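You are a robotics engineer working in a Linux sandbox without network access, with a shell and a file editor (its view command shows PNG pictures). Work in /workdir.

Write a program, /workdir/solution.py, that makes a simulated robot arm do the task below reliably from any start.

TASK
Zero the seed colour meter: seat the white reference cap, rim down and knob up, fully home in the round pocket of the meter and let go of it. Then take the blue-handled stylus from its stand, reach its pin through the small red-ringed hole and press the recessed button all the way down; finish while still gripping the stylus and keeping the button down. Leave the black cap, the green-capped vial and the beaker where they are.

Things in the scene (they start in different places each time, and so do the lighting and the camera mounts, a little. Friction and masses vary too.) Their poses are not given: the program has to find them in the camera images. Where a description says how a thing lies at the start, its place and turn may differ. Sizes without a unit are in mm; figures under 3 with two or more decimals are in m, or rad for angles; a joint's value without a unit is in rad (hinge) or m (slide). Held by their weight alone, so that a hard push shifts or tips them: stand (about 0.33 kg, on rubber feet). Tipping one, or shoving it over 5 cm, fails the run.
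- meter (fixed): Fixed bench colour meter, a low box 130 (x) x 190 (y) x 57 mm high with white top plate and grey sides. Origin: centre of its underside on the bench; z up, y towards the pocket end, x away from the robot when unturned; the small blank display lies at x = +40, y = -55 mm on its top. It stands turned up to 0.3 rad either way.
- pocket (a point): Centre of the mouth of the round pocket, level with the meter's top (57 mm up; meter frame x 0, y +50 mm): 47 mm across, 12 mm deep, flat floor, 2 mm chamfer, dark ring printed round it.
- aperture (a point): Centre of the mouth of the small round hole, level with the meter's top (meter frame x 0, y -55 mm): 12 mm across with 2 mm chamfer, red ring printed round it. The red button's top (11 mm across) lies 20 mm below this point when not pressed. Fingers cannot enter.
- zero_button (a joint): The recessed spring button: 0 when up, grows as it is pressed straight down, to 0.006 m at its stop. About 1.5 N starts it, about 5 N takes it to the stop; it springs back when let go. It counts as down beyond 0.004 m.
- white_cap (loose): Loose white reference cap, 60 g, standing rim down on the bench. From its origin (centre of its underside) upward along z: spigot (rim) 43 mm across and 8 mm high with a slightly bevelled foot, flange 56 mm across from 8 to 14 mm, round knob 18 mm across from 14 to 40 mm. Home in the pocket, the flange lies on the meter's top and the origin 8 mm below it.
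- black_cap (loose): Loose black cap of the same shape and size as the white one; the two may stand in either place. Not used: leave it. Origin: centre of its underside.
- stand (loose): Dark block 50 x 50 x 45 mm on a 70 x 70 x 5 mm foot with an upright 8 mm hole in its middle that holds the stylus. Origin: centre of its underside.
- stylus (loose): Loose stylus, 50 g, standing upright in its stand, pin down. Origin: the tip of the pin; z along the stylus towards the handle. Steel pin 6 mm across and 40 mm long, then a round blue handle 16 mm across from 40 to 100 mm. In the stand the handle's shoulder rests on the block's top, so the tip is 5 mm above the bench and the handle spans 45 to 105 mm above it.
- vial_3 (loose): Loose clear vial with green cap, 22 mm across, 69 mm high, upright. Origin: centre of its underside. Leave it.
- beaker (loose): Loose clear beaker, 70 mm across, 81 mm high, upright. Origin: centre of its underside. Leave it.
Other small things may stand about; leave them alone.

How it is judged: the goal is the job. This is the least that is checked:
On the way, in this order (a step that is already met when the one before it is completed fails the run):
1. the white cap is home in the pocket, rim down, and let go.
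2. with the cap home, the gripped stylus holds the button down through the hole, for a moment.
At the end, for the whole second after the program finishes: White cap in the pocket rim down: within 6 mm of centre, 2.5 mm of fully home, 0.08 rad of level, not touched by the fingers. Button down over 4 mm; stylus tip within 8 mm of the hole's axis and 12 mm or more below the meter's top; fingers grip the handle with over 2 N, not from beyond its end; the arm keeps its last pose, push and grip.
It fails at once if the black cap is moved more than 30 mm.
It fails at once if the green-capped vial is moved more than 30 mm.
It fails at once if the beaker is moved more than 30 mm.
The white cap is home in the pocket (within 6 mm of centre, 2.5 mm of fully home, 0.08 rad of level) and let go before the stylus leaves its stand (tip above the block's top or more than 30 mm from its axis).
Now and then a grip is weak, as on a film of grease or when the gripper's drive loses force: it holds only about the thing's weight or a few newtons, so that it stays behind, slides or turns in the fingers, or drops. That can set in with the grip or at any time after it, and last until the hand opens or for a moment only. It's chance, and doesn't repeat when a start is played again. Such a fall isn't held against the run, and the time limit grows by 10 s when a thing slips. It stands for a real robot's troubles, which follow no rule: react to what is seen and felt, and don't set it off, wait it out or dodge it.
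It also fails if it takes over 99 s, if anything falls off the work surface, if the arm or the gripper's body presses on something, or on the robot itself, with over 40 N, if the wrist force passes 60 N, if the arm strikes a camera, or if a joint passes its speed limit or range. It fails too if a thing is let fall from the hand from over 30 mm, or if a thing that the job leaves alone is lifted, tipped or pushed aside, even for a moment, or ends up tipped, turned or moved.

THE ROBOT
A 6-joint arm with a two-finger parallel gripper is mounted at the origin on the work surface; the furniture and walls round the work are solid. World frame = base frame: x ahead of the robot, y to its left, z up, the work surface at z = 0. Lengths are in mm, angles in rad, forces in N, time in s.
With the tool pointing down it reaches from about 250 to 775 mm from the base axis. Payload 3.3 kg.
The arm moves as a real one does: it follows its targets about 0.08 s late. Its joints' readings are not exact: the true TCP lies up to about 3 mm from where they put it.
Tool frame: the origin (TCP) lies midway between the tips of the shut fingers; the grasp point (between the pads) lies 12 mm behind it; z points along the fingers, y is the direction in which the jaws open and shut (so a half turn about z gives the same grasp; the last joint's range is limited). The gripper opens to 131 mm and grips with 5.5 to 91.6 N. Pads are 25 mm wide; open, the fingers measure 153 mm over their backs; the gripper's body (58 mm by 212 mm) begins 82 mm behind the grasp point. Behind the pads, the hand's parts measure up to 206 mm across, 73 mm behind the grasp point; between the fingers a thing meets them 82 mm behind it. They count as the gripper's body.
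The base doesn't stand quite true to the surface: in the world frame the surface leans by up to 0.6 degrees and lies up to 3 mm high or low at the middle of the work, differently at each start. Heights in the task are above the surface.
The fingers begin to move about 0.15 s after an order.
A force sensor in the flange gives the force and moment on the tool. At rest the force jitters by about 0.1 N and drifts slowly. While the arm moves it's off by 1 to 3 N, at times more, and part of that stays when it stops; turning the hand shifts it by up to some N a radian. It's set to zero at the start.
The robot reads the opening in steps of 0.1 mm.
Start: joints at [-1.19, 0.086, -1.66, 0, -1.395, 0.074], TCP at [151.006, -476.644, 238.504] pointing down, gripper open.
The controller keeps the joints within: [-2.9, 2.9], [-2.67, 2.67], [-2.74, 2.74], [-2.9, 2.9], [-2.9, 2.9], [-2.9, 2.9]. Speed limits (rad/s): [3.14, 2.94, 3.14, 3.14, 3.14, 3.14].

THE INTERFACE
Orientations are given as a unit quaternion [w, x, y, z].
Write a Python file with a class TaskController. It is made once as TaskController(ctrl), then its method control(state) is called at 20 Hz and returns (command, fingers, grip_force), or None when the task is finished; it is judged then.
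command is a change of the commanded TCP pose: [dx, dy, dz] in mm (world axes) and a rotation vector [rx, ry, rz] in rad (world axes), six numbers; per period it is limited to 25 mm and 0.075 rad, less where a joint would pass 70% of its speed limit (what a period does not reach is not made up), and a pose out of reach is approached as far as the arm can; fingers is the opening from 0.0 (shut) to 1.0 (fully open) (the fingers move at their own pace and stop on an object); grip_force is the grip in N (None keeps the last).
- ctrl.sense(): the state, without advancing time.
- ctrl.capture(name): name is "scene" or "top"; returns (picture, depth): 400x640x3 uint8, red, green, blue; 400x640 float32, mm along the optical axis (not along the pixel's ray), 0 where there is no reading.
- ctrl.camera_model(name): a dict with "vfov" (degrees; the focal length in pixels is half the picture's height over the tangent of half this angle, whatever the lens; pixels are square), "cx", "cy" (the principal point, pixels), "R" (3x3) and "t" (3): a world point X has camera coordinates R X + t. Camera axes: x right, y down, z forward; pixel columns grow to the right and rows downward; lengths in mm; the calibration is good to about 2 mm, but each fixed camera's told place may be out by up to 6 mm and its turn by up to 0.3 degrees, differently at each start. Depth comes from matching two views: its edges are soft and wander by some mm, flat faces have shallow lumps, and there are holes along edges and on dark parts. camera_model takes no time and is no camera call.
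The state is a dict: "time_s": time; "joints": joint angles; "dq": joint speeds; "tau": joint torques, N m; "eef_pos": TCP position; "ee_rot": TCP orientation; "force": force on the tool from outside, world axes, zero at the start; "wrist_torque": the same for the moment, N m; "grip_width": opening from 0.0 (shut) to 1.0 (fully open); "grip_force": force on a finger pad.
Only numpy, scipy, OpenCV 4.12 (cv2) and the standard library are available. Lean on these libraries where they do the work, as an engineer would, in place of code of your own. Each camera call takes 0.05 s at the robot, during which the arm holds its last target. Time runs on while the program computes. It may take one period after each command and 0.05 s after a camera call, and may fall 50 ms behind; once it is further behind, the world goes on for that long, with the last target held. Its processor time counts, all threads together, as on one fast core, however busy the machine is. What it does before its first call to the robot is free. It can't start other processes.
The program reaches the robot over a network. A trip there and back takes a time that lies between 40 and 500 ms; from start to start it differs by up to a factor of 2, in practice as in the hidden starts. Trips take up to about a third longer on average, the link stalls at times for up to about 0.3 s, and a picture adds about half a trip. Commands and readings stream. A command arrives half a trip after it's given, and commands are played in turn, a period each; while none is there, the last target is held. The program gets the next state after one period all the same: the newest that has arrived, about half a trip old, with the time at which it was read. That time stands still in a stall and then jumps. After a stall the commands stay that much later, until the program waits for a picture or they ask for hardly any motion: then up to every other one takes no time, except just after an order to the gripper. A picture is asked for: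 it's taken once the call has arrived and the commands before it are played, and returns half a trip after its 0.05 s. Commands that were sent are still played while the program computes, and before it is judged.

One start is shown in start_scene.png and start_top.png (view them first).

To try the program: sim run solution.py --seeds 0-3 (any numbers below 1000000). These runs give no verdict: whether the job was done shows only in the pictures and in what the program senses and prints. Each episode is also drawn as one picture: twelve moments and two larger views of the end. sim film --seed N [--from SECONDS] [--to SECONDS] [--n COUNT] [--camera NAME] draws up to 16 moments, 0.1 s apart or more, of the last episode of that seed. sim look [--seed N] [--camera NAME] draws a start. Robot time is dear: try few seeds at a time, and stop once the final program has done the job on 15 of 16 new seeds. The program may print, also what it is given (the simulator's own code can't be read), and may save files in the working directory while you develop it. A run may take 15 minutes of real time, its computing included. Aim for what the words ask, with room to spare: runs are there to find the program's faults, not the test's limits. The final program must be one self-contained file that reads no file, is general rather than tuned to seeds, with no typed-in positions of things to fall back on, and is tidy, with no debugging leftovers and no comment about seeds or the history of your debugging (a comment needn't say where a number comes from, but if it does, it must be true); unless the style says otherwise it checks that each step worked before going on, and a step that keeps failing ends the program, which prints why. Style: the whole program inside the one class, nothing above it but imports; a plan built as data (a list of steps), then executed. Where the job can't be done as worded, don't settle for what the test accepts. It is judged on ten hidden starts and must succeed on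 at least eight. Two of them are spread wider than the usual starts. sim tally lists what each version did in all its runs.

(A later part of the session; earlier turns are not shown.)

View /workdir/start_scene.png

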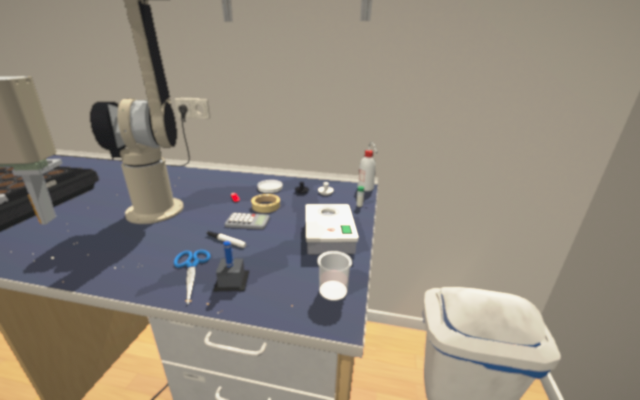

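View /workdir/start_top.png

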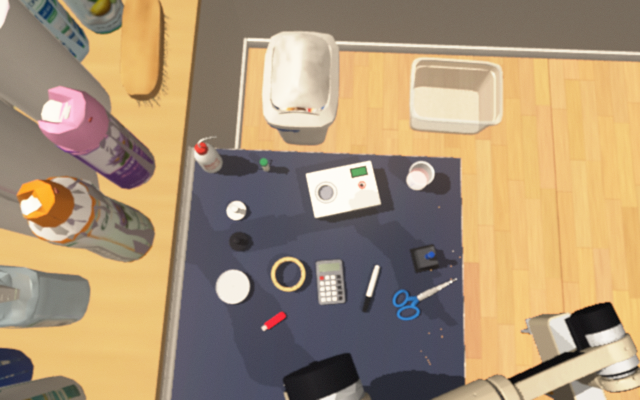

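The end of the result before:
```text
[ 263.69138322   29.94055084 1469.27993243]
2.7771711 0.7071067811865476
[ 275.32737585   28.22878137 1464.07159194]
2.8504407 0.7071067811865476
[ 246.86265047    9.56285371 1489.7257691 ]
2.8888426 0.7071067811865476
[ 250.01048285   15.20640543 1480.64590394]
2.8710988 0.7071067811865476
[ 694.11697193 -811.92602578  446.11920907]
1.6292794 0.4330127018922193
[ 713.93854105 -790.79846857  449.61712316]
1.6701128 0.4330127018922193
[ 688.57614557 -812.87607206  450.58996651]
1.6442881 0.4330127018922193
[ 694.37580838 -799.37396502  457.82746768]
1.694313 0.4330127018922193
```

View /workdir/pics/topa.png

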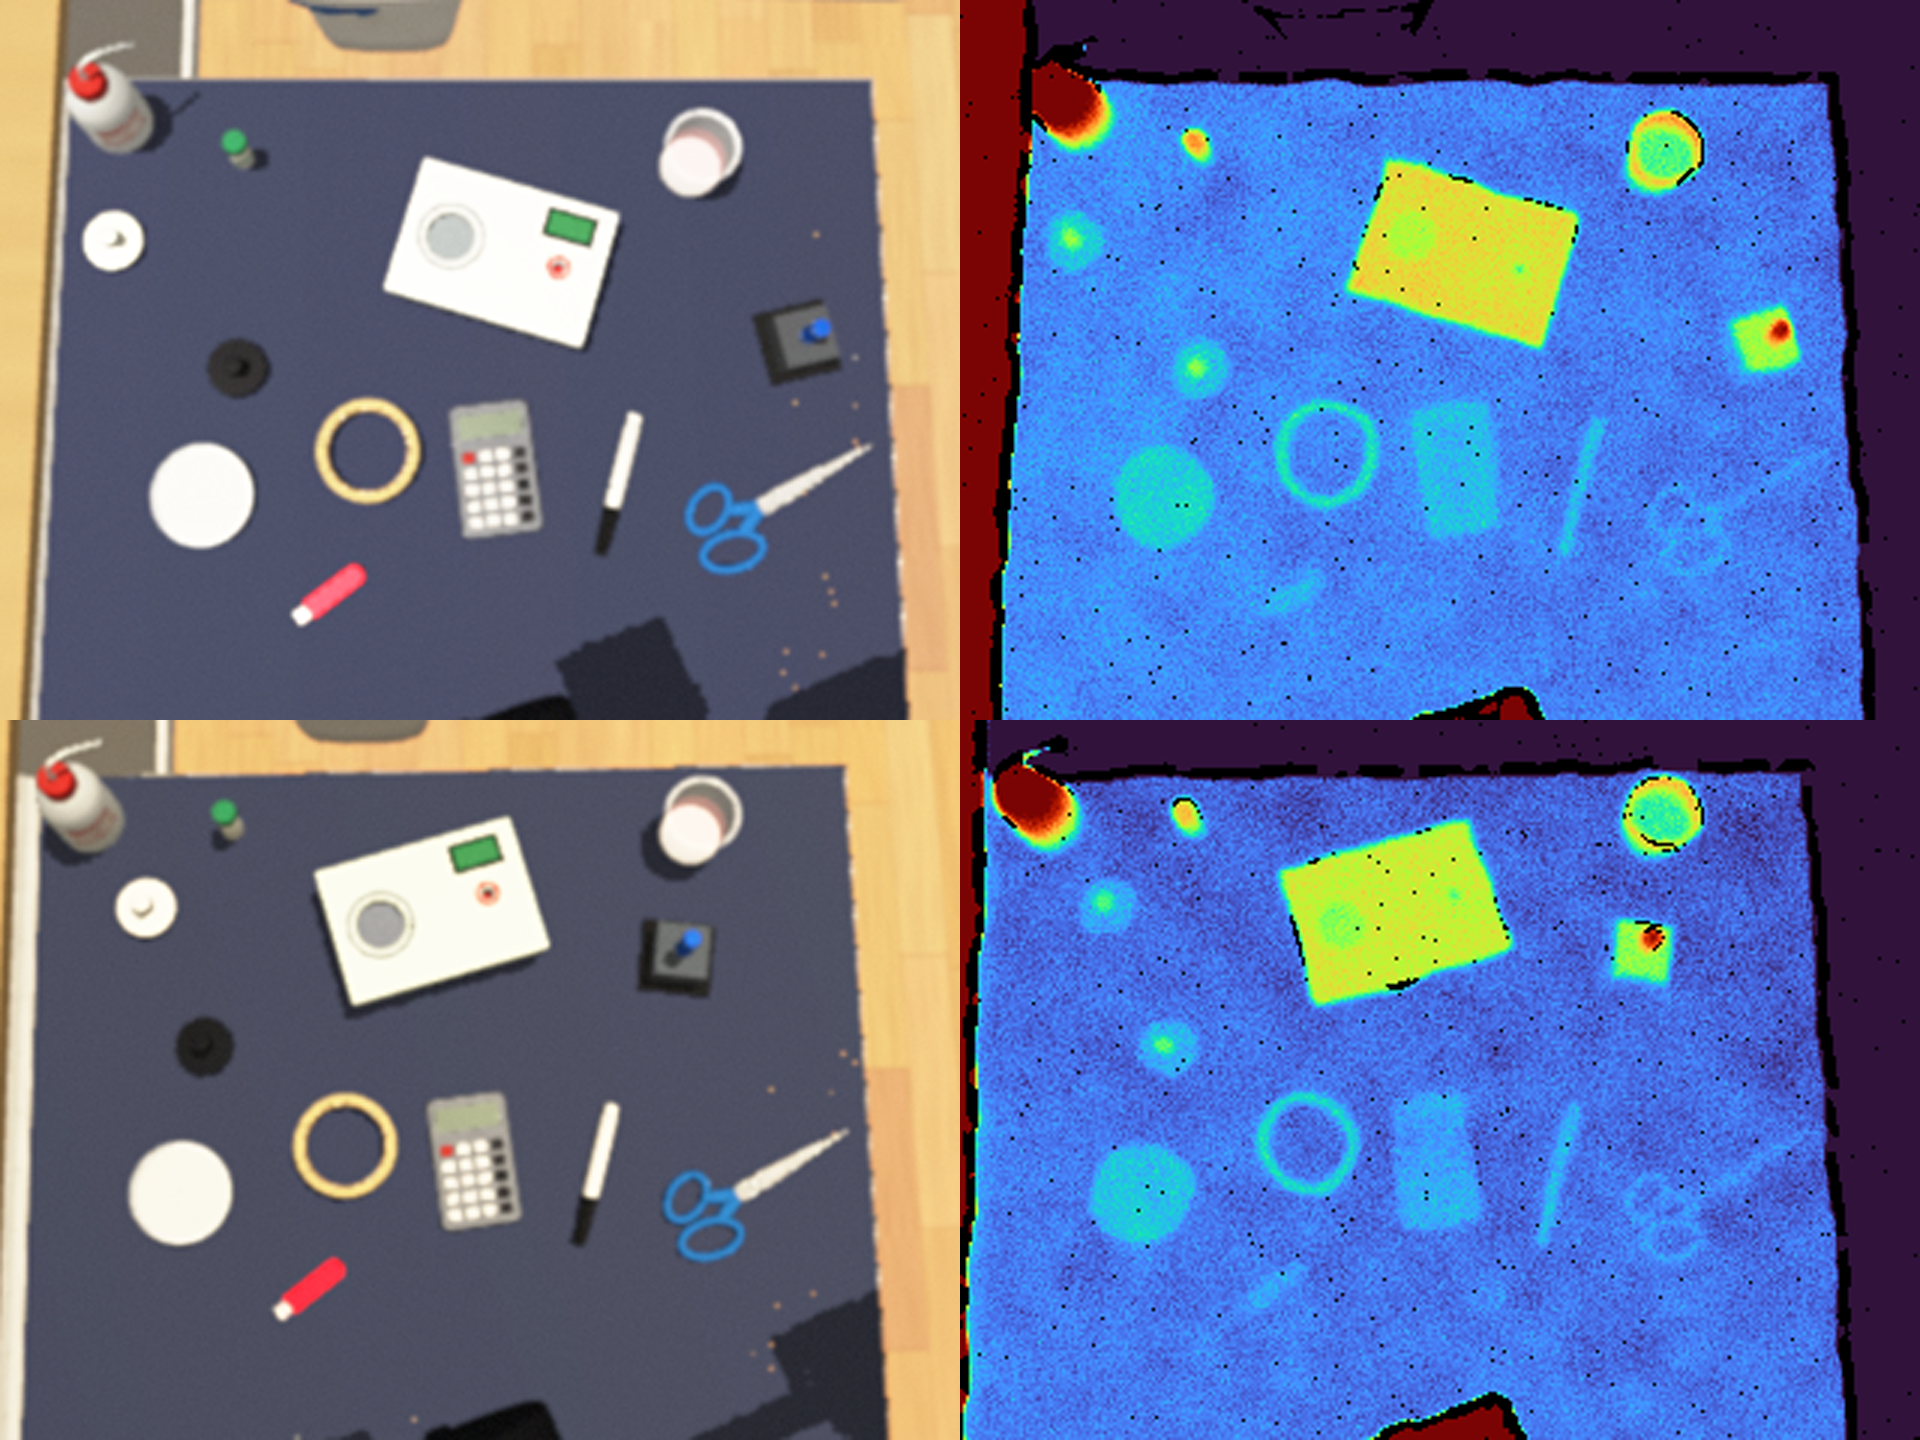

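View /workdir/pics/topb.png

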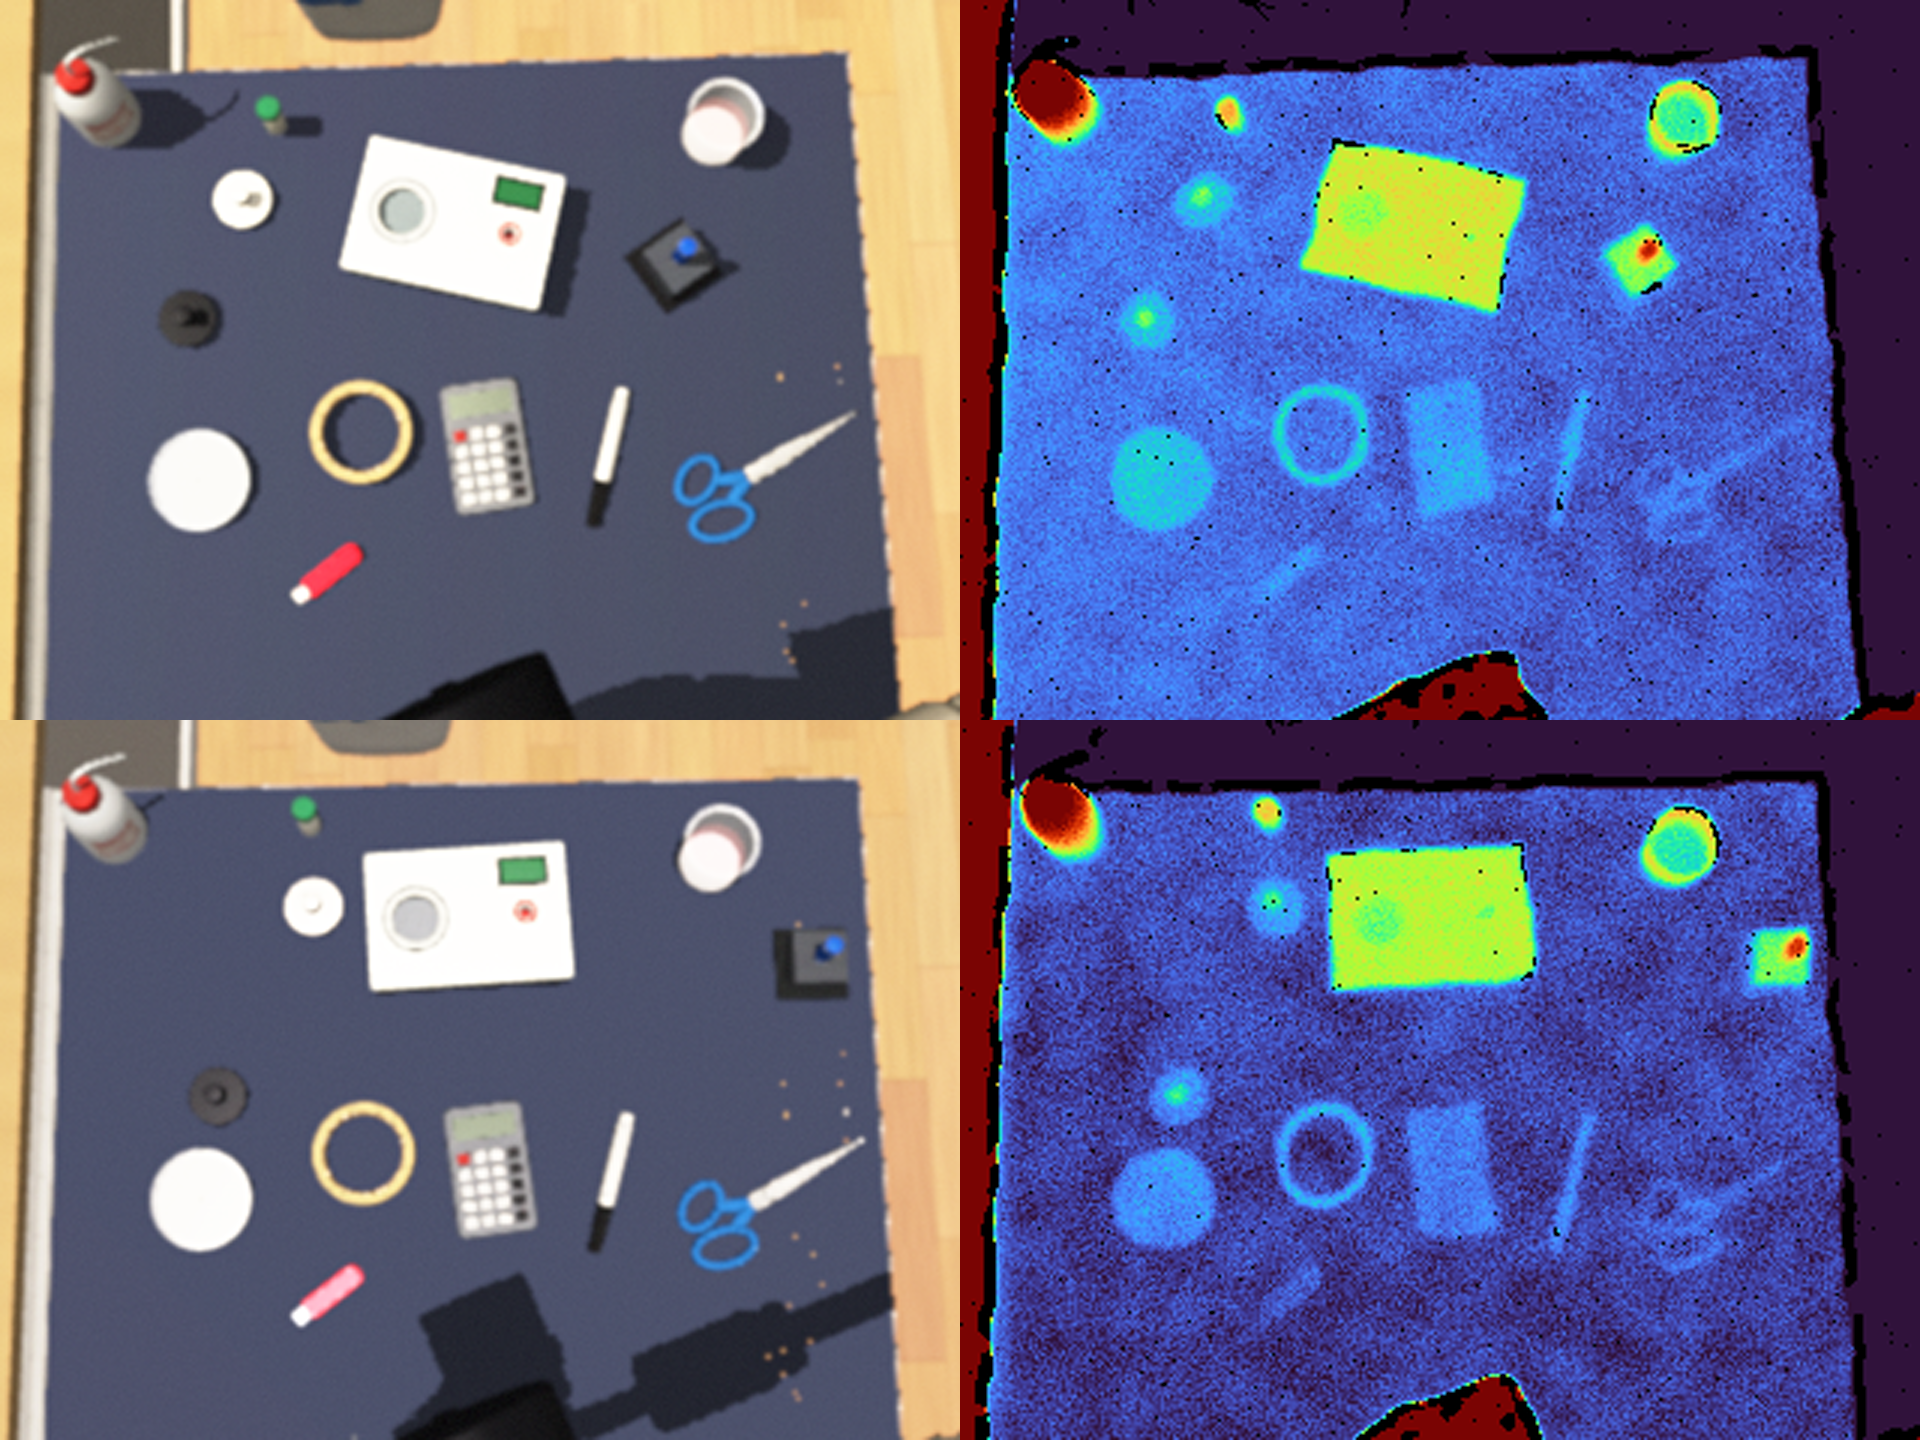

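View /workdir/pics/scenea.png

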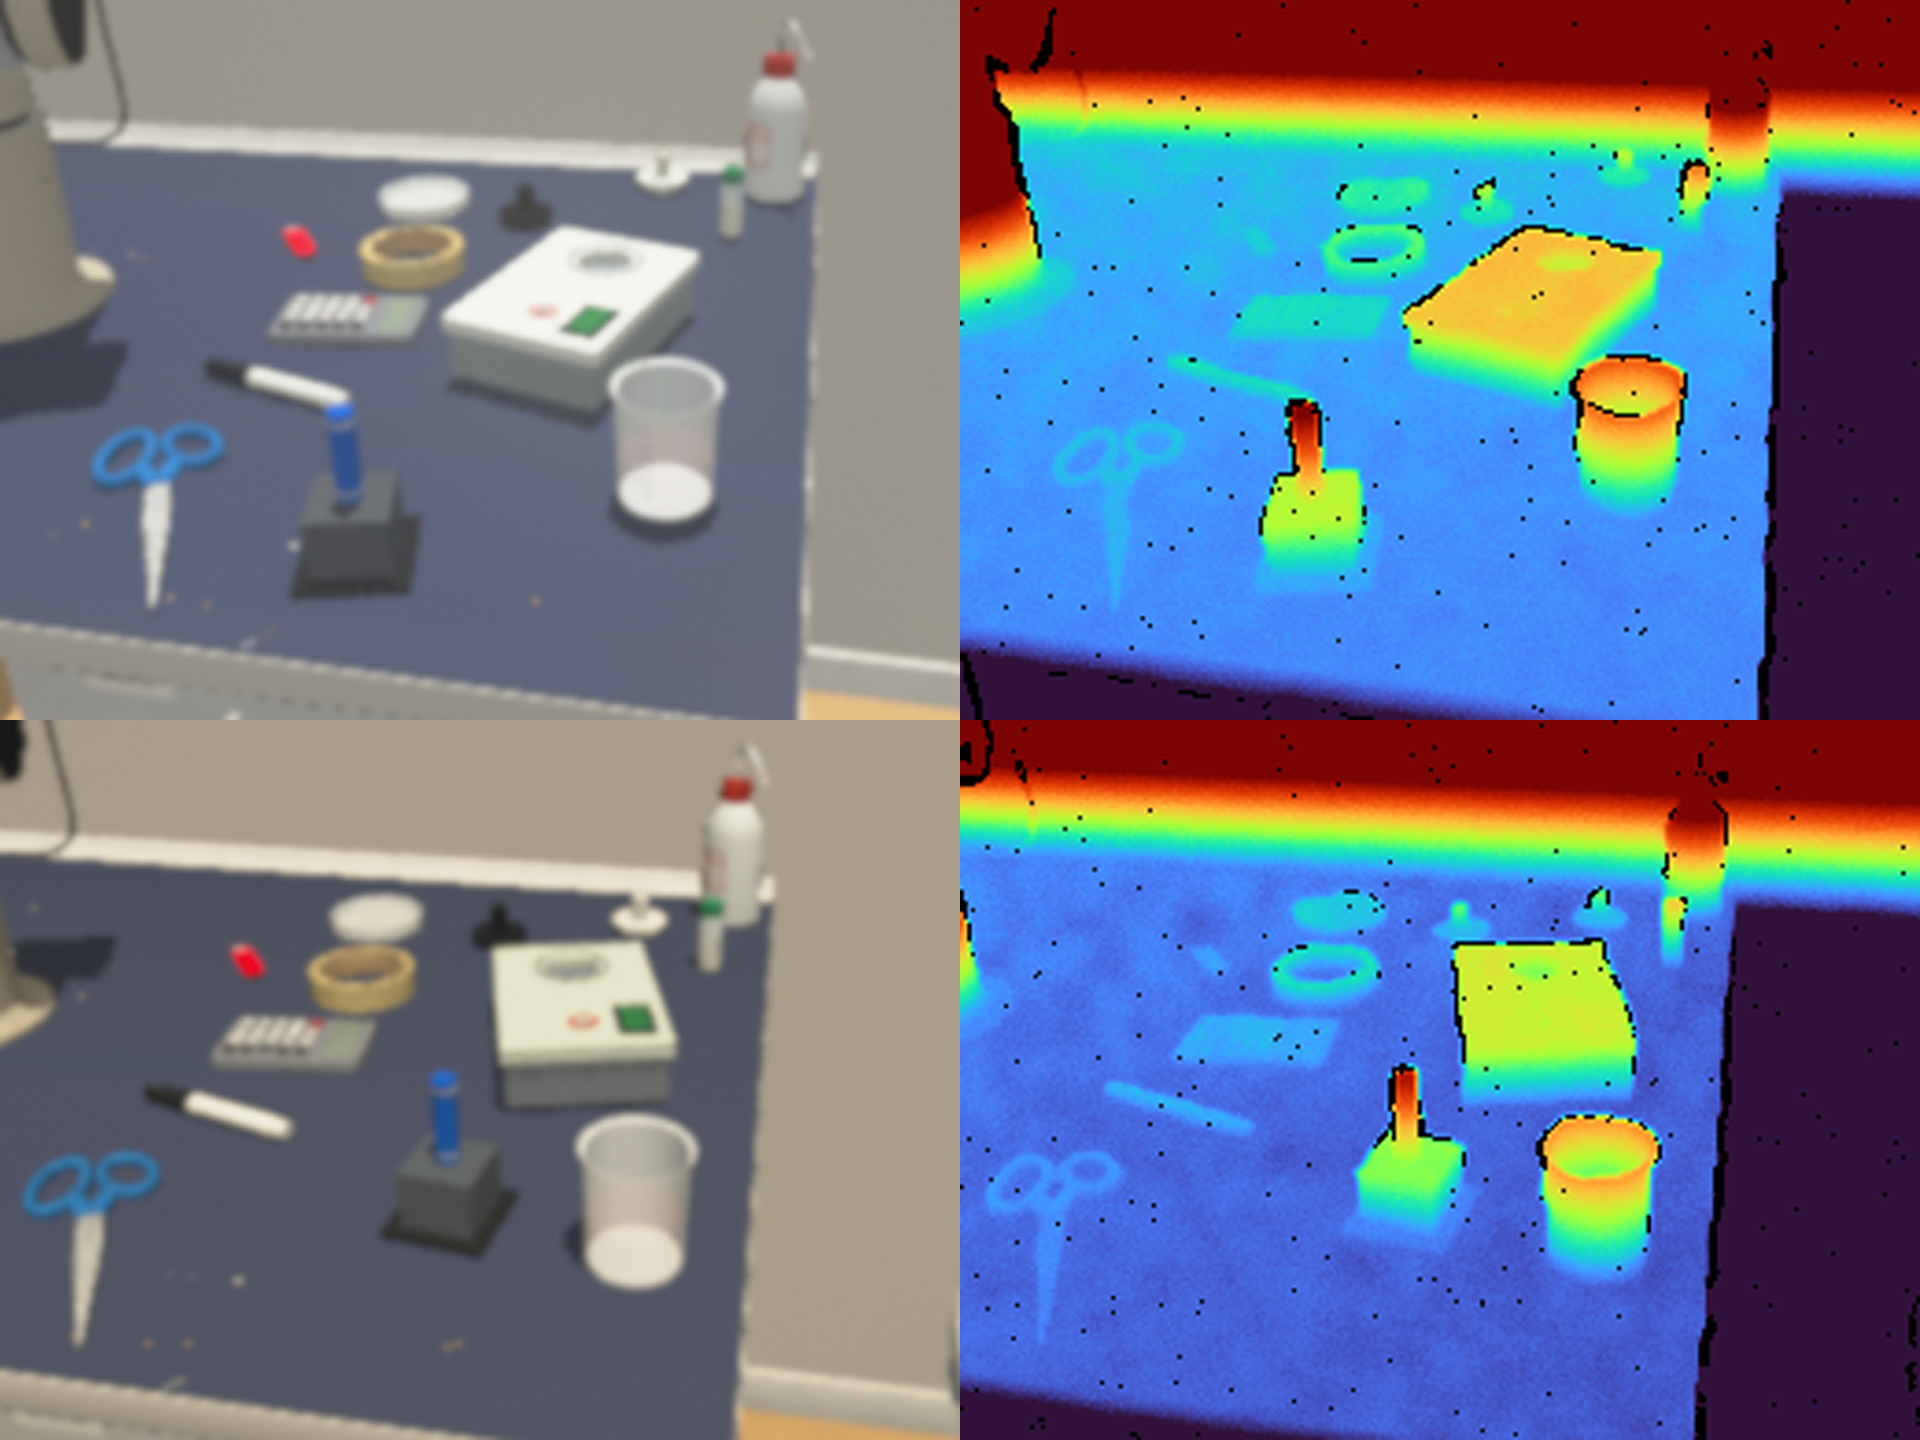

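```bash
cd /workdir; cat > ex1.py <<'E'
import numpy as np, pickle
from scipy.spatial.transform import Rotation as Ro
class TaskController:
    def __init__(s, ctrl):
        s.c=ctrl; s.g=None; s.f=1.0; s.log=[]; s.shots=[]
    def control(s, st):
        s.st=st
        if s.g is None:
            s.p=st['eef_pos'].copy(); s.R=Ro.from_quat(st['ee_rot'],scalar_first=True); s.g=s.run()
        s.log.append((st,s.p.copy(),s.f))
        c=next(s.g,None)
        if c is None:
            pickle.dump((s.log,s.shots,{n:s.c.camera_model(n) for n in('top','scene')}),open('data/ex1.pkl','wb')); return None
        return c,s.f,30
    def move(s,p,R,v=300):
        p=np.array(p,float);d=p-s.p; r=(R*s.R.inv()).as_rotvec()
        n=int(max(np.linalg.norm(d)/v,np.linalg.norm(r)/1.0,.3)*1.6*20)
        u=(1-np.cos(np.linspace(0,np.pi,n+1)))/2
        for k in np.diff(u):
            s.p=s.p+d*k; yield np.r_[d*k,r*k]
        s.R=R
    def wait(s,n):
        for i in range(n): yield np.zeros(6)
    def shot(s):
        yield from s.wait(14)
        s.shots.append((s.c.capture('top'),s.c.capture('scene'),s.c.sense())); print(s.p.round(1),s.st['eef_pos'].round(1),s.st['joints'].round(2),s.st['force'].round(2))
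    def run(s):
        D=lambda y:Ro.from_euler('z',y)*Ro.from_euler('x',np.pi)
        yield from s.shot()
        s.f=.3
        yield from s.move([430,-200,160],D(0)); yield from s.shot()
        yield from s.move([430,-200,160],D(-np.pi/2)); yield from s.shot()
        yield from s.move([480,-100,130],Ro.from_euler('y',-.8)*D(0)); yield from s.shot()
        s.f=0
        yield from s.move([480,-100,130],Ro.from_euler('y',-1.1)*D(0)); yield from s.shot()
        yield from s.move([480,-100,130],Ro.from_euler('x',.7)*D(-np.pi/2)); yield from s.shot()
        yield from s.move([550,0,75],D(0)); yield from s.shot()
        f0=s.st['force'][2]
        for i in range(200):
            if s.st['force'][2]-f0>3: break
            s.p[2]-=.15; yield np.array([0,0,-.15,0,0,0])
        yield from s.wait(20)
        yield from s.move([550,0,120],D(0))
        s.f=1
        yield from s.wait(30); yield from s.shot()
E
sim run ex1.py --seeds 0
cat > v2.py <<'E'
import pickle,cv2,numpy as np
log,sh,m=pickle.load(open('data/ex1.pkl','rb'))
T=[cv2.resize(s[0][0][130:400,250:520,::-1],(640,640),interpolation=cv2.INTER_CUBIC) for s in sh[1:7]]
S=[cv2.resize(s[1][0][110:290,190:370,::-1],(640,640),interpolation=cv2.INTER_CUBIC) for s in sh[1:7]]
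cv2.imwrite('pics/a.png',np.vstack([np.hstack(T[:3]),np.hstack(T[3:])]));cv2.imwrite('pics/b.png',np.vstack([np.hstack(S[:3]),np.hstack(S[3:])]))
for st,p,f in log[12:70:2]+log[-100:-10]: print(round(st['time_s'],2),p.round(1),st['eef_pos'].round(2),st['force'].round(1),f,round(st['grip_width']*131,1),round(st['grip_force'],1))
E
python3 v2.py
```

View /workdir/pics/a.png

View /workdir/pics/b.png

```text
seed 0: ran (32.88 s, 0.06 s of it while the program computed)
  peaks (forces smoothed over 0.04 s; joint_speed as a share of its limit): {'wrist_N': 14.62, 'joint_speed': 0.7}
  printed:
    [ 151.  -476.4  238.1] [ 151.  -476.4  238.1] [-1.19  0.09 -1.66  0.   -1.4   0.07] [-0.11 -0.   -0.06]
    [ 430. -200.  160.] [ 430.  -200.1  160.7] [-0.36  0.07 -1.85  0.   -1.22 -0.36] [-5.43 -2.43 -0.12]
    [ 430. -200.  160.] [ 430.4 -200.2  160.3] [-0.36  0.07 -1.84  0.   -1.22  1.21] [ 1.38 -0.42 -0.53]
    [ 480. -100.  130.] [ 479.9 -100.1  130.4] [-0.32 -0.36 -2.47  0.74 -0.34 -0.94] [-3.07 -2.46 -2.95]
    [ 480. -100.  130.] [477.4 -98.2 126.3] [-0.53 -0.34 -2.55  1.48 -0.44 -1.79] [-2.7  -2.35 -3.22]
    [ 480. -100.  130.] [477.  -97.2 126.1] [-0.6   0.52 -1.56  0.67 -1.6   0.8 ] [ 1.22 -1.33  3.5 ]
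    [550.  -0.  75.] [547.2   2.8  71.2] [ 0.06  0.46 -1.58  0.02 -1.24  0.05] [-5.11 -2.56  0.53]
    [550.  -0. 120.] [547.2   2.8 116.1] [ 0.06  0.41 -1.54  0.02 -1.33  0.06] [-5.02 -2.23  0.52]
seed 0 drawn, picture: /workdir/pics/film_5_0.png
1 run
0.51 [ 151.  -476.4  238.1] [ 150.97 -476.42  238.07] [-0.   0.  -0.2] 1.0 131.0 0.0
0.62 [ 151.  -476.4  238.1] [ 150.96 -476.42  238.09] [-0.1 -0.  -0.1] 1.0 131.0 0.0
1.36 [ 152.5 -474.9  237.7] [ 150.95 -476.42  238.08] [-0.  -0.1 -0.1] 0.3 131.0 0.0
1.44 [ 157.2 -470.3  236.4] [ 150.95 -476.42  238.08] [-0.1 -0.1 -0.2] 0.3 131.0 0.0
1.55 [ 164.8 -462.7  234.2] [ 150.96 -476.42  238.09] [-0.  -0.1 -0.1] 0.3 131.0 0.0
1.66 [ 175.2 -452.4  231.3] [ 153.34 -475.06  238.21] [-0.3 -0.6  0.6] 0.3 119.9 0.0
1.77 [ 188.2 -439.5  227.7] [ 160.01 -468.63  236.4 ] [-1.1  0.6 -0.7] 0.3 96.1 0.0
1.86 [ 203.5 -424.4  223.4] [ 168.31 -459.7   233.72] [-0.2 -1.4 -0.3] 0.3 74.9 0.0
1.97 [ 220.7 -407.3  218.6] [ 181.1  -446.75  230.2 ] [-0.1 -1.1 -0.2] 0.3 49.6 0.0
2.04 [ 239.5 -388.7  213.3] [ 191.54 -436.43  227.43] [-0.4 -0.1 -0.3] 0.3 41.4 0.0
2.15 [ 259.4 -369.   207.7] [ 208.67 -419.46  222.75] [-2.7  0.6 -0.6] 0.3 39.5 0.0
2.26 [ 280.1 -348.5  202. ] [ 227.91 -400.31  217.41] [-1.4  0.4  1.1] 0.3 39.4 0.0
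2.35 [ 300.9 -327.9  196.1] [ 244.25 -383.91  212.87] [-2.6 -0.5 -0.5] 0.3 39.3 0.0
2.46 [ 321.5 -307.5  190.4] [ 265.62 -362.95  207.02] [-3.1 -0.3 -0.8] 0.3 39.3 0.0
2.54 [ 341.5 -287.7  184.8] [ 282.81 -345.74  202.17] [-5.2 -0.8  0.2] 0.3 39.3 0.0
2.66 [ 360.2 -269.1  179.5] [ 307.14 -321.6   195.66] [-3.2 -0.5 -0.4] 0.3 39.3 0.0
2.77 [ 377.5 -252.   174.7] [ 329.54 -299.83  191.41] [-2.4  1.3 -1.5] 0.3 39.3 0.0
2.86 [ 392.8 -236.9  170.4] [ 347.74 -282.11  187.17] [-4.  -1.6  0.5] 0.3 39.3 0.0
2.95 [ 405.8 -224.   166.8] [ 364.17 -264.99  181.84] [-3.3 -1.   0.9] 0.3 39.3 0.0
3.06 [ 416.2 -213.7  163.9] [ 380.34 -245.86  174.62] [-4.2 -1.1  0.9] 0.3 39.3 0.0
3.17 [ 423.8 -206.1  161.7] [ 395.61 -230.06  169.68] [-5.3 -1.6 -1.1] 0.3 39.3 0.0
3.24 [ 428.4 -201.5  160.4] [ 405.01 -220.96  167.19] [-4.2 -2.2  0.3] 0.3 39.3 0.0
3.37 [ 430. -200.  160.] [ 417.56 -209.19  163.85] [-5.1 -3.  -0.2] 0.3 39.3 0.0
3.46 [ 430. -200.  160.] [ 424.39 -203.73  162.06] [-4.8 -1.6  0.3] 0.3 39.3 0.0
3.56 [ 430. -200.  160.] [ 428.6  -200.53  160.74] [-4.6 -2.7 -0.5] 0.3 39.3 0.0
3.67 [ 430. -200.  160.] [ 429.62 -199.94  160.31] [-5.3 -2.8 -0.5] 0.3 39.3 0.0
3.77 [ 430. -200.  160.] [ 429.71 -199.96  160.39] [-5.4 -2.6 -0.4] 0.3 39.3 0.0
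3.86 [ 430. -200.  160.] [ 429.83 -200.03  160.5 ] [-5.4 -2.7 -0.2] 0.3 39.3 0.0
3.97 [ 430. -200.  160.] [ 429.96 -200.07  160.64] [-5.5 -2.6 -0.4] 0.3 39.3 0.0
25.87 [550.  -0.  67.] [547.16   2.66  63.96] [-5.3 -2.3  1.1] 0 0.5 0.0
25.91 [550.   -0.   66.9] [547.16   2.68  63.84] [-5.3 -2.3  1.1] 0 0.5 0.0
25.97 [550.   -0.   66.7] [547.16   2.67  63.68] [-5.4 -2.4  1.3] 0 0.5 0.0
25.98 [550.   -0.   66.6] [547.17   2.65  63.61] [-5.3 -2.2  1.3] 0 0.5 0.0
26.07 [550.   -0.   66.4] [547.17   2.67  63.37] [-5.2 -2.5  1.5] 0 0.5 0.0
26.11 [550.   -0.   66.3] [547.15   2.65  63.24] [-4.9 -2.5  1.4] 0 0.5 0.0
26.15 [550.   -0.   66.1] [547.17   2.64  63.12] [-5.1 -2.6  1. ] 0 0.5 0.0
26.2 [550.  -0.  66.] [547.16   2.66  62.95] [-5.5 -2.6  0.8] 0 0.5 0.0
26.26 [550.   -0.   65.8] [547.15   2.67  62.78] [-5.2 -2.5  1. ] 0 0.5 0.0
26.32 [550.   -0.   65.7] [547.16   2.65  62.62] [-5.3 -2.6  0.7] 0 0.5 0.0
26.37 [550.   -0.   65.5] [547.15   2.66  62.45] [-5.3 -2.8  0.8] 0 0.5 0.0
26.41 [550.   -0.   65.4] [547.16   2.65  62.33] [-5.3 -2.6  0.7] 0 0.5 0.0
26.43 [550.   -0.   65.2] [547.16   2.64  62.26] [-5.3 -2.7  0.8] 0 0.5 0.0
26.52 [550.   -0.   65.1] [547.15   2.66  62.02] [-5.5 -2.3  0.8] 0 0.5 0.0
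26.54 [550.   -0.   64.9] [547.18   2.65  61.95] [-5.2 -2.3  0.9] 0 0.5 0.0
26.62 [550.   -0.   64.8] [547.17   2.7   61.7 ] [-5.5 -2.5  0.7] 0 0.5 0.0
26.64 [550.   -0.   64.6] [547.16   2.77  61.64] [-5.3 -2.5  0.6] 0 0.5 0.0
26.71 [550.   -0.   64.5] [547.14   2.81  61.41] [-5.3 -2.5  0.5] 0 0.5 0.0
26.73 [550.   -0.   64.3] [547.16   2.8   61.35] [-5.4 -2.7  0.7] 0 0.5 0.0
26.82 [550.   -0.   64.2] [547.15   2.8   61.1 ] [-5.3 -2.7  0.8] 0 0.5 0.0
26.87 [550.  -0.  64.] [547.14   2.8   60.97] [-5.7 -2.7  1.8] 0 0.5 0.6
26.92 [550.   -0.   63.9] [547.16   2.8   60.91] [-5.7 -2.6  3.1] 0 0.5 1.2
26.92 [550.   -0.   63.7] [547.16   2.8   60.91] [-5.7 -2.6  3.1] 0 0.5 1.2
26.92 [550.   -0.   63.6] [547.16   2.8   60.91] [-5.7 -2.6  3.1] 0 0.5 1.2
26.92 [550.   -0.   63.4] [547.16   2.8   60.91] [-5.7 -2.6  3.1] 0 0.5 1.2
26.92 [550.   -0.   63.3] [547.16   2.8   60.91] [-5.7 -2.6  3.1] 0 0.5 1.2
27.17 [550.   -0.   63.1] [547.18   2.8   60.79] [-7.  -2.5  7.6] 0 0.5 3.5
27.21 [550.   -0.   63.1] [547.18   2.81  60.79] [-7.2 -2.4  7.6] 0 0.5 3.5
27.26 [550.   -0.   63.1] [547.18   2.82  60.79] [-6.9 -2.3  7.6] 0 0.5 3.5
27.32 [550.   -0.   63.1] [547.21   2.82  60.75] [-8.2 -2.3  9.3] 0 0.5 4.5
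27.37 [550.   -0.   63.1] [547.19   2.81  60.69] [-8.1 -2.3 13.4] 0 0.5 6.5
27.41 [550.   -0.   63.1] [547.18   2.81  60.66] [-8.2 -2.3 15.2] 0 0.5 7.2
27.45 [550.   -0.   63.1] [547.2    2.81  60.66] [-8.2 -2.2 14.9] 0 0.5 7.1
27.52 [550.   -0.   63.1] [547.18   2.81  60.66] [-8.1 -1.9 15.1] 0 0.5 7.2
27.56 [550.   -0.   63.1] [547.18   2.82  60.67] [-8.1 -2.3 14.9] 0 0.5 7.1
27.6 [550.   -0.   63.1] [547.18   2.8   60.66] [-8.1 -2.3 15. ] 0 0.5 7.1
27.66 [550.   -0.   63.1] [547.18   2.81  60.66] [-8. -2. 15.] 0 0.5 7.2
27.71 [550.   -0.   63.1] [547.19   2.81  60.67] [-8.3 -2.1 15.2] 0 0.5 7.2
27.76 [550.   -0.   63.1] [547.19   2.8   60.66] [-8.1 -1.9 14.9] 0 0.5 7.2
27.8 [550.   -0.   63.1] [547.19   2.81  60.67] [-8.1 -2.1 15. ] 0 0.5 7.2
27.86 [550.   -0.   63.1] [547.18   2.81  60.67] [-8.1 -2.2 14.9] 0 0.5 7.1
27.92 [550.   -0.   63.1] [547.18   2.81  60.66] [-8.1 -2.2 15.1] 0 0.5 7.2
27.97 [550.   -0.   63.1] [547.2    2.81  60.67] [-8.3 -2.3 14.8] 0 0.5 7.1
28.01 [550.   -0.   63.1] [547.19   2.8   60.67] [-8.2 -2.5 15. ] 0 0.5 7.1
28.07 [550.   -0.   63.1] [547.17   2.8   60.64] [-8.  -2.3 14.9] 0 0.5 7.2
28.12 [550.   -0.   63.1] [547.19   2.8   60.66] [-8.3 -2.1 15. ] 0 0.5 7.1
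28.13 [550.   -0.   63.1] [547.18   2.81  60.68] [-8.3 -2.  15.1] 0 0.5 7.1
28.22 [550.   -0.   64.9] [547.16   2.81  60.65] [-8.3 -2.  15. ] 0 0.5 7.2
28.27 [550.   -0.   69.8] [547.19   2.82  60.68] [-8.1 -2.  14.7] 0 0.5 7.2
28.32 [550.   -0.   77.4] [547.19   2.82  60.67] [-8.3 -1.9 14.8] 0 0.5 7.1
28.36 [550.   -0.   86.6] [547.19   2.82  60.68] [-8.  -2.  15.1] 0 0.5 7.1
28.39 [550.   -0.   96.5] [547.18   2.81  60.66] [-8.3 -2.1 14.9] 0 0.5 7.2
28.42 [550.   -0.  105.8] [547.18   2.81  60.66] [-8.4 -1.9 15.2] 0 0.5 7.2
28.42 [550.   -0.  113.3] [547.18   2.81  60.66] [-8.4 -1.9 15.2] 0 0.5 7.2
28.42 [550.   -0.  118.3] [547.18   2.81  60.66] [-8.4 -1.9 15.2] 0 0.5 7.2
28.42 [550.  -0. 120.] [547.18   2.81  60.66] [-8.4 -1.9 15.2] 0 0.5 7.2
28.42 [550.  -0. 120.] [547.18   2.81  60.66] [-8.4 -1.9 15.2] 1 0.5 7.2
28.72 [550.  -0. 120.] [547.25   2.91  81.29] [-4.2 -1.7  1.7] 1 0.5 0.0
28.76 [550.  -0. 120.] [547.82   2.94  82.11] [-4.9 -2.   1.4] 1 0.5 0.0
28.81 [550.  -0. 120.] [547.05   2.91  82.33] [-4.7 -2.3 -1.6] 1 0.5 0.0
28.85 [550.  -0. 120.] [545.32   2.83  84.84] [-5.5 -3.1 -3. ] 1 0.5 0.0
28.92 [550.  -0. 120.] [544.13   2.79  95.16] [-5.7 -2.4 -0.8] 1 0.5 0.0
28.97 [550.  -0. 120.] [545.48   2.91 104.59] [-4.2 -1.1  2.2] 1 0.5 0.0
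29.01 [550.  -0. 120.] [547.02   3.01 111.36] [-4.2 -2.3  3.1] 1 0.5 0.0
29.06 [550.  -0. 120.] [548.47   3.1  116.54] [-4.8 -1.8  3.2] 1 0.5 0.0
29.11 [550.  -0. 120.] [548.91   3.15 118.2 ] [-4.8 -2.6  2. ] 1 0.5 0.0
29.16 [550.  -0. 120.] [548.75   3.13 118.22] [-4.6 -2.9  1. ] 1 0.5 0.0
29.22 [550.  -0. 120.] [548.68   3.13 118.23] [-5.  -2.7  0.2] 1 6.9 0.0
29.26 [550.  -0. 120.] [548.63   3.13 118.22] [-5.3 -2.3  0.4] 1 14.8 0.0
29.31 [550.  -0. 120.] [548.59   3.12 118.24] [-5.3 -2.4  0.5] 1 25.8 0.0
29.37 [550.  -0. 120.] [548.58   3.13 118.24] [-5.2 -2.6  0.5] 1 39.1 0.0
29.41 [550.  -0. 120.] [548.55   3.11 118.23] [-5.2 -2.7  0.6] 1 48.8 0.0
29.44 [550.  -0. 120.] [548.52   3.13 118.22] [-5.3 -2.5  0. ] 1 56.5 0.0
29.48 [550.  -0. 120.] [548.52   3.12 118.24] [-5.1 -2.5  0.5] 1 66.3 0.0
29.57 [550.  -0. 120.] [548.41   3.11 117.94] [-5.5 -2.5  0.4] 1 85.7 0.0
29.62 [550.  -0. 120.] [548.34   3.12 117.66] [-5.7 -2.1 -0.1] 1 97.4 0.0
29.65 [550.  -0. 120.] [548.27   3.11 117.47] [-5.1 -2.3 -0.3] 1 105.2 0.0
29.71 [550.  -0. 120.] [548.07   3.1  117.14] [-4.9 -2.3  0.1] 1 118.8 0.0
29.77 [550.  -0. 120.] [547.78   3.09 116.79] [-5.1 -2.   0.3] 1 127.5 0.0
29.81 [550.  -0. 120.] [547.6    3.07 116.59] [-5.2 -1.6  0.5] 1 129.5 0.0
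29.85 [550.  -0. 120.] [547.48   3.04 116.44] [-4.8 -1.8  0.2] 1 130.4 0.0
29.9 [550.  -0. 120.] [547.37   3.05 116.34] [-5.2 -1.9  0.3] 1 130.7 0.0
29.96 [550.  -0. 120.] [547.31   3.06 116.29] [-5.1 -1.9  0.5] 1 131.0 0.0
29.99 [550.  -0. 120.] [547.29   3.06 116.26] [-5.2 -1.8  0.4] 1 131.0 0.0
30.06 [550.  -0. 120.] [547.25   3.06 116.24] [-5.1 -2.   0.7] 1 131.0 0.0
30.1 [550.  -0. 120.] [547.23   3.04 116.2 ] [-5.1 -2.2  0.8] 1 131.0 0.0
30.15 [550.  -0. 120.] [547.22   3.04 116.19] [-5.3 -2.3  0.7] 1 131.0 0.0
30.15 [550.  -0. 120.] [547.22   3.04 116.19] [-5.3 -2.3  0.7] 1 131.0 0.0
30.15 [550.  -0. 120.] [547.22   3.04 116.19] [-5.3 -2.3  0.7] 1 131.0 0.0
30.15 [550.  -0. 120.] [547.22   3.04 116.19] [-5.3 -2.3  0.7] 1 131.0 0.0
```

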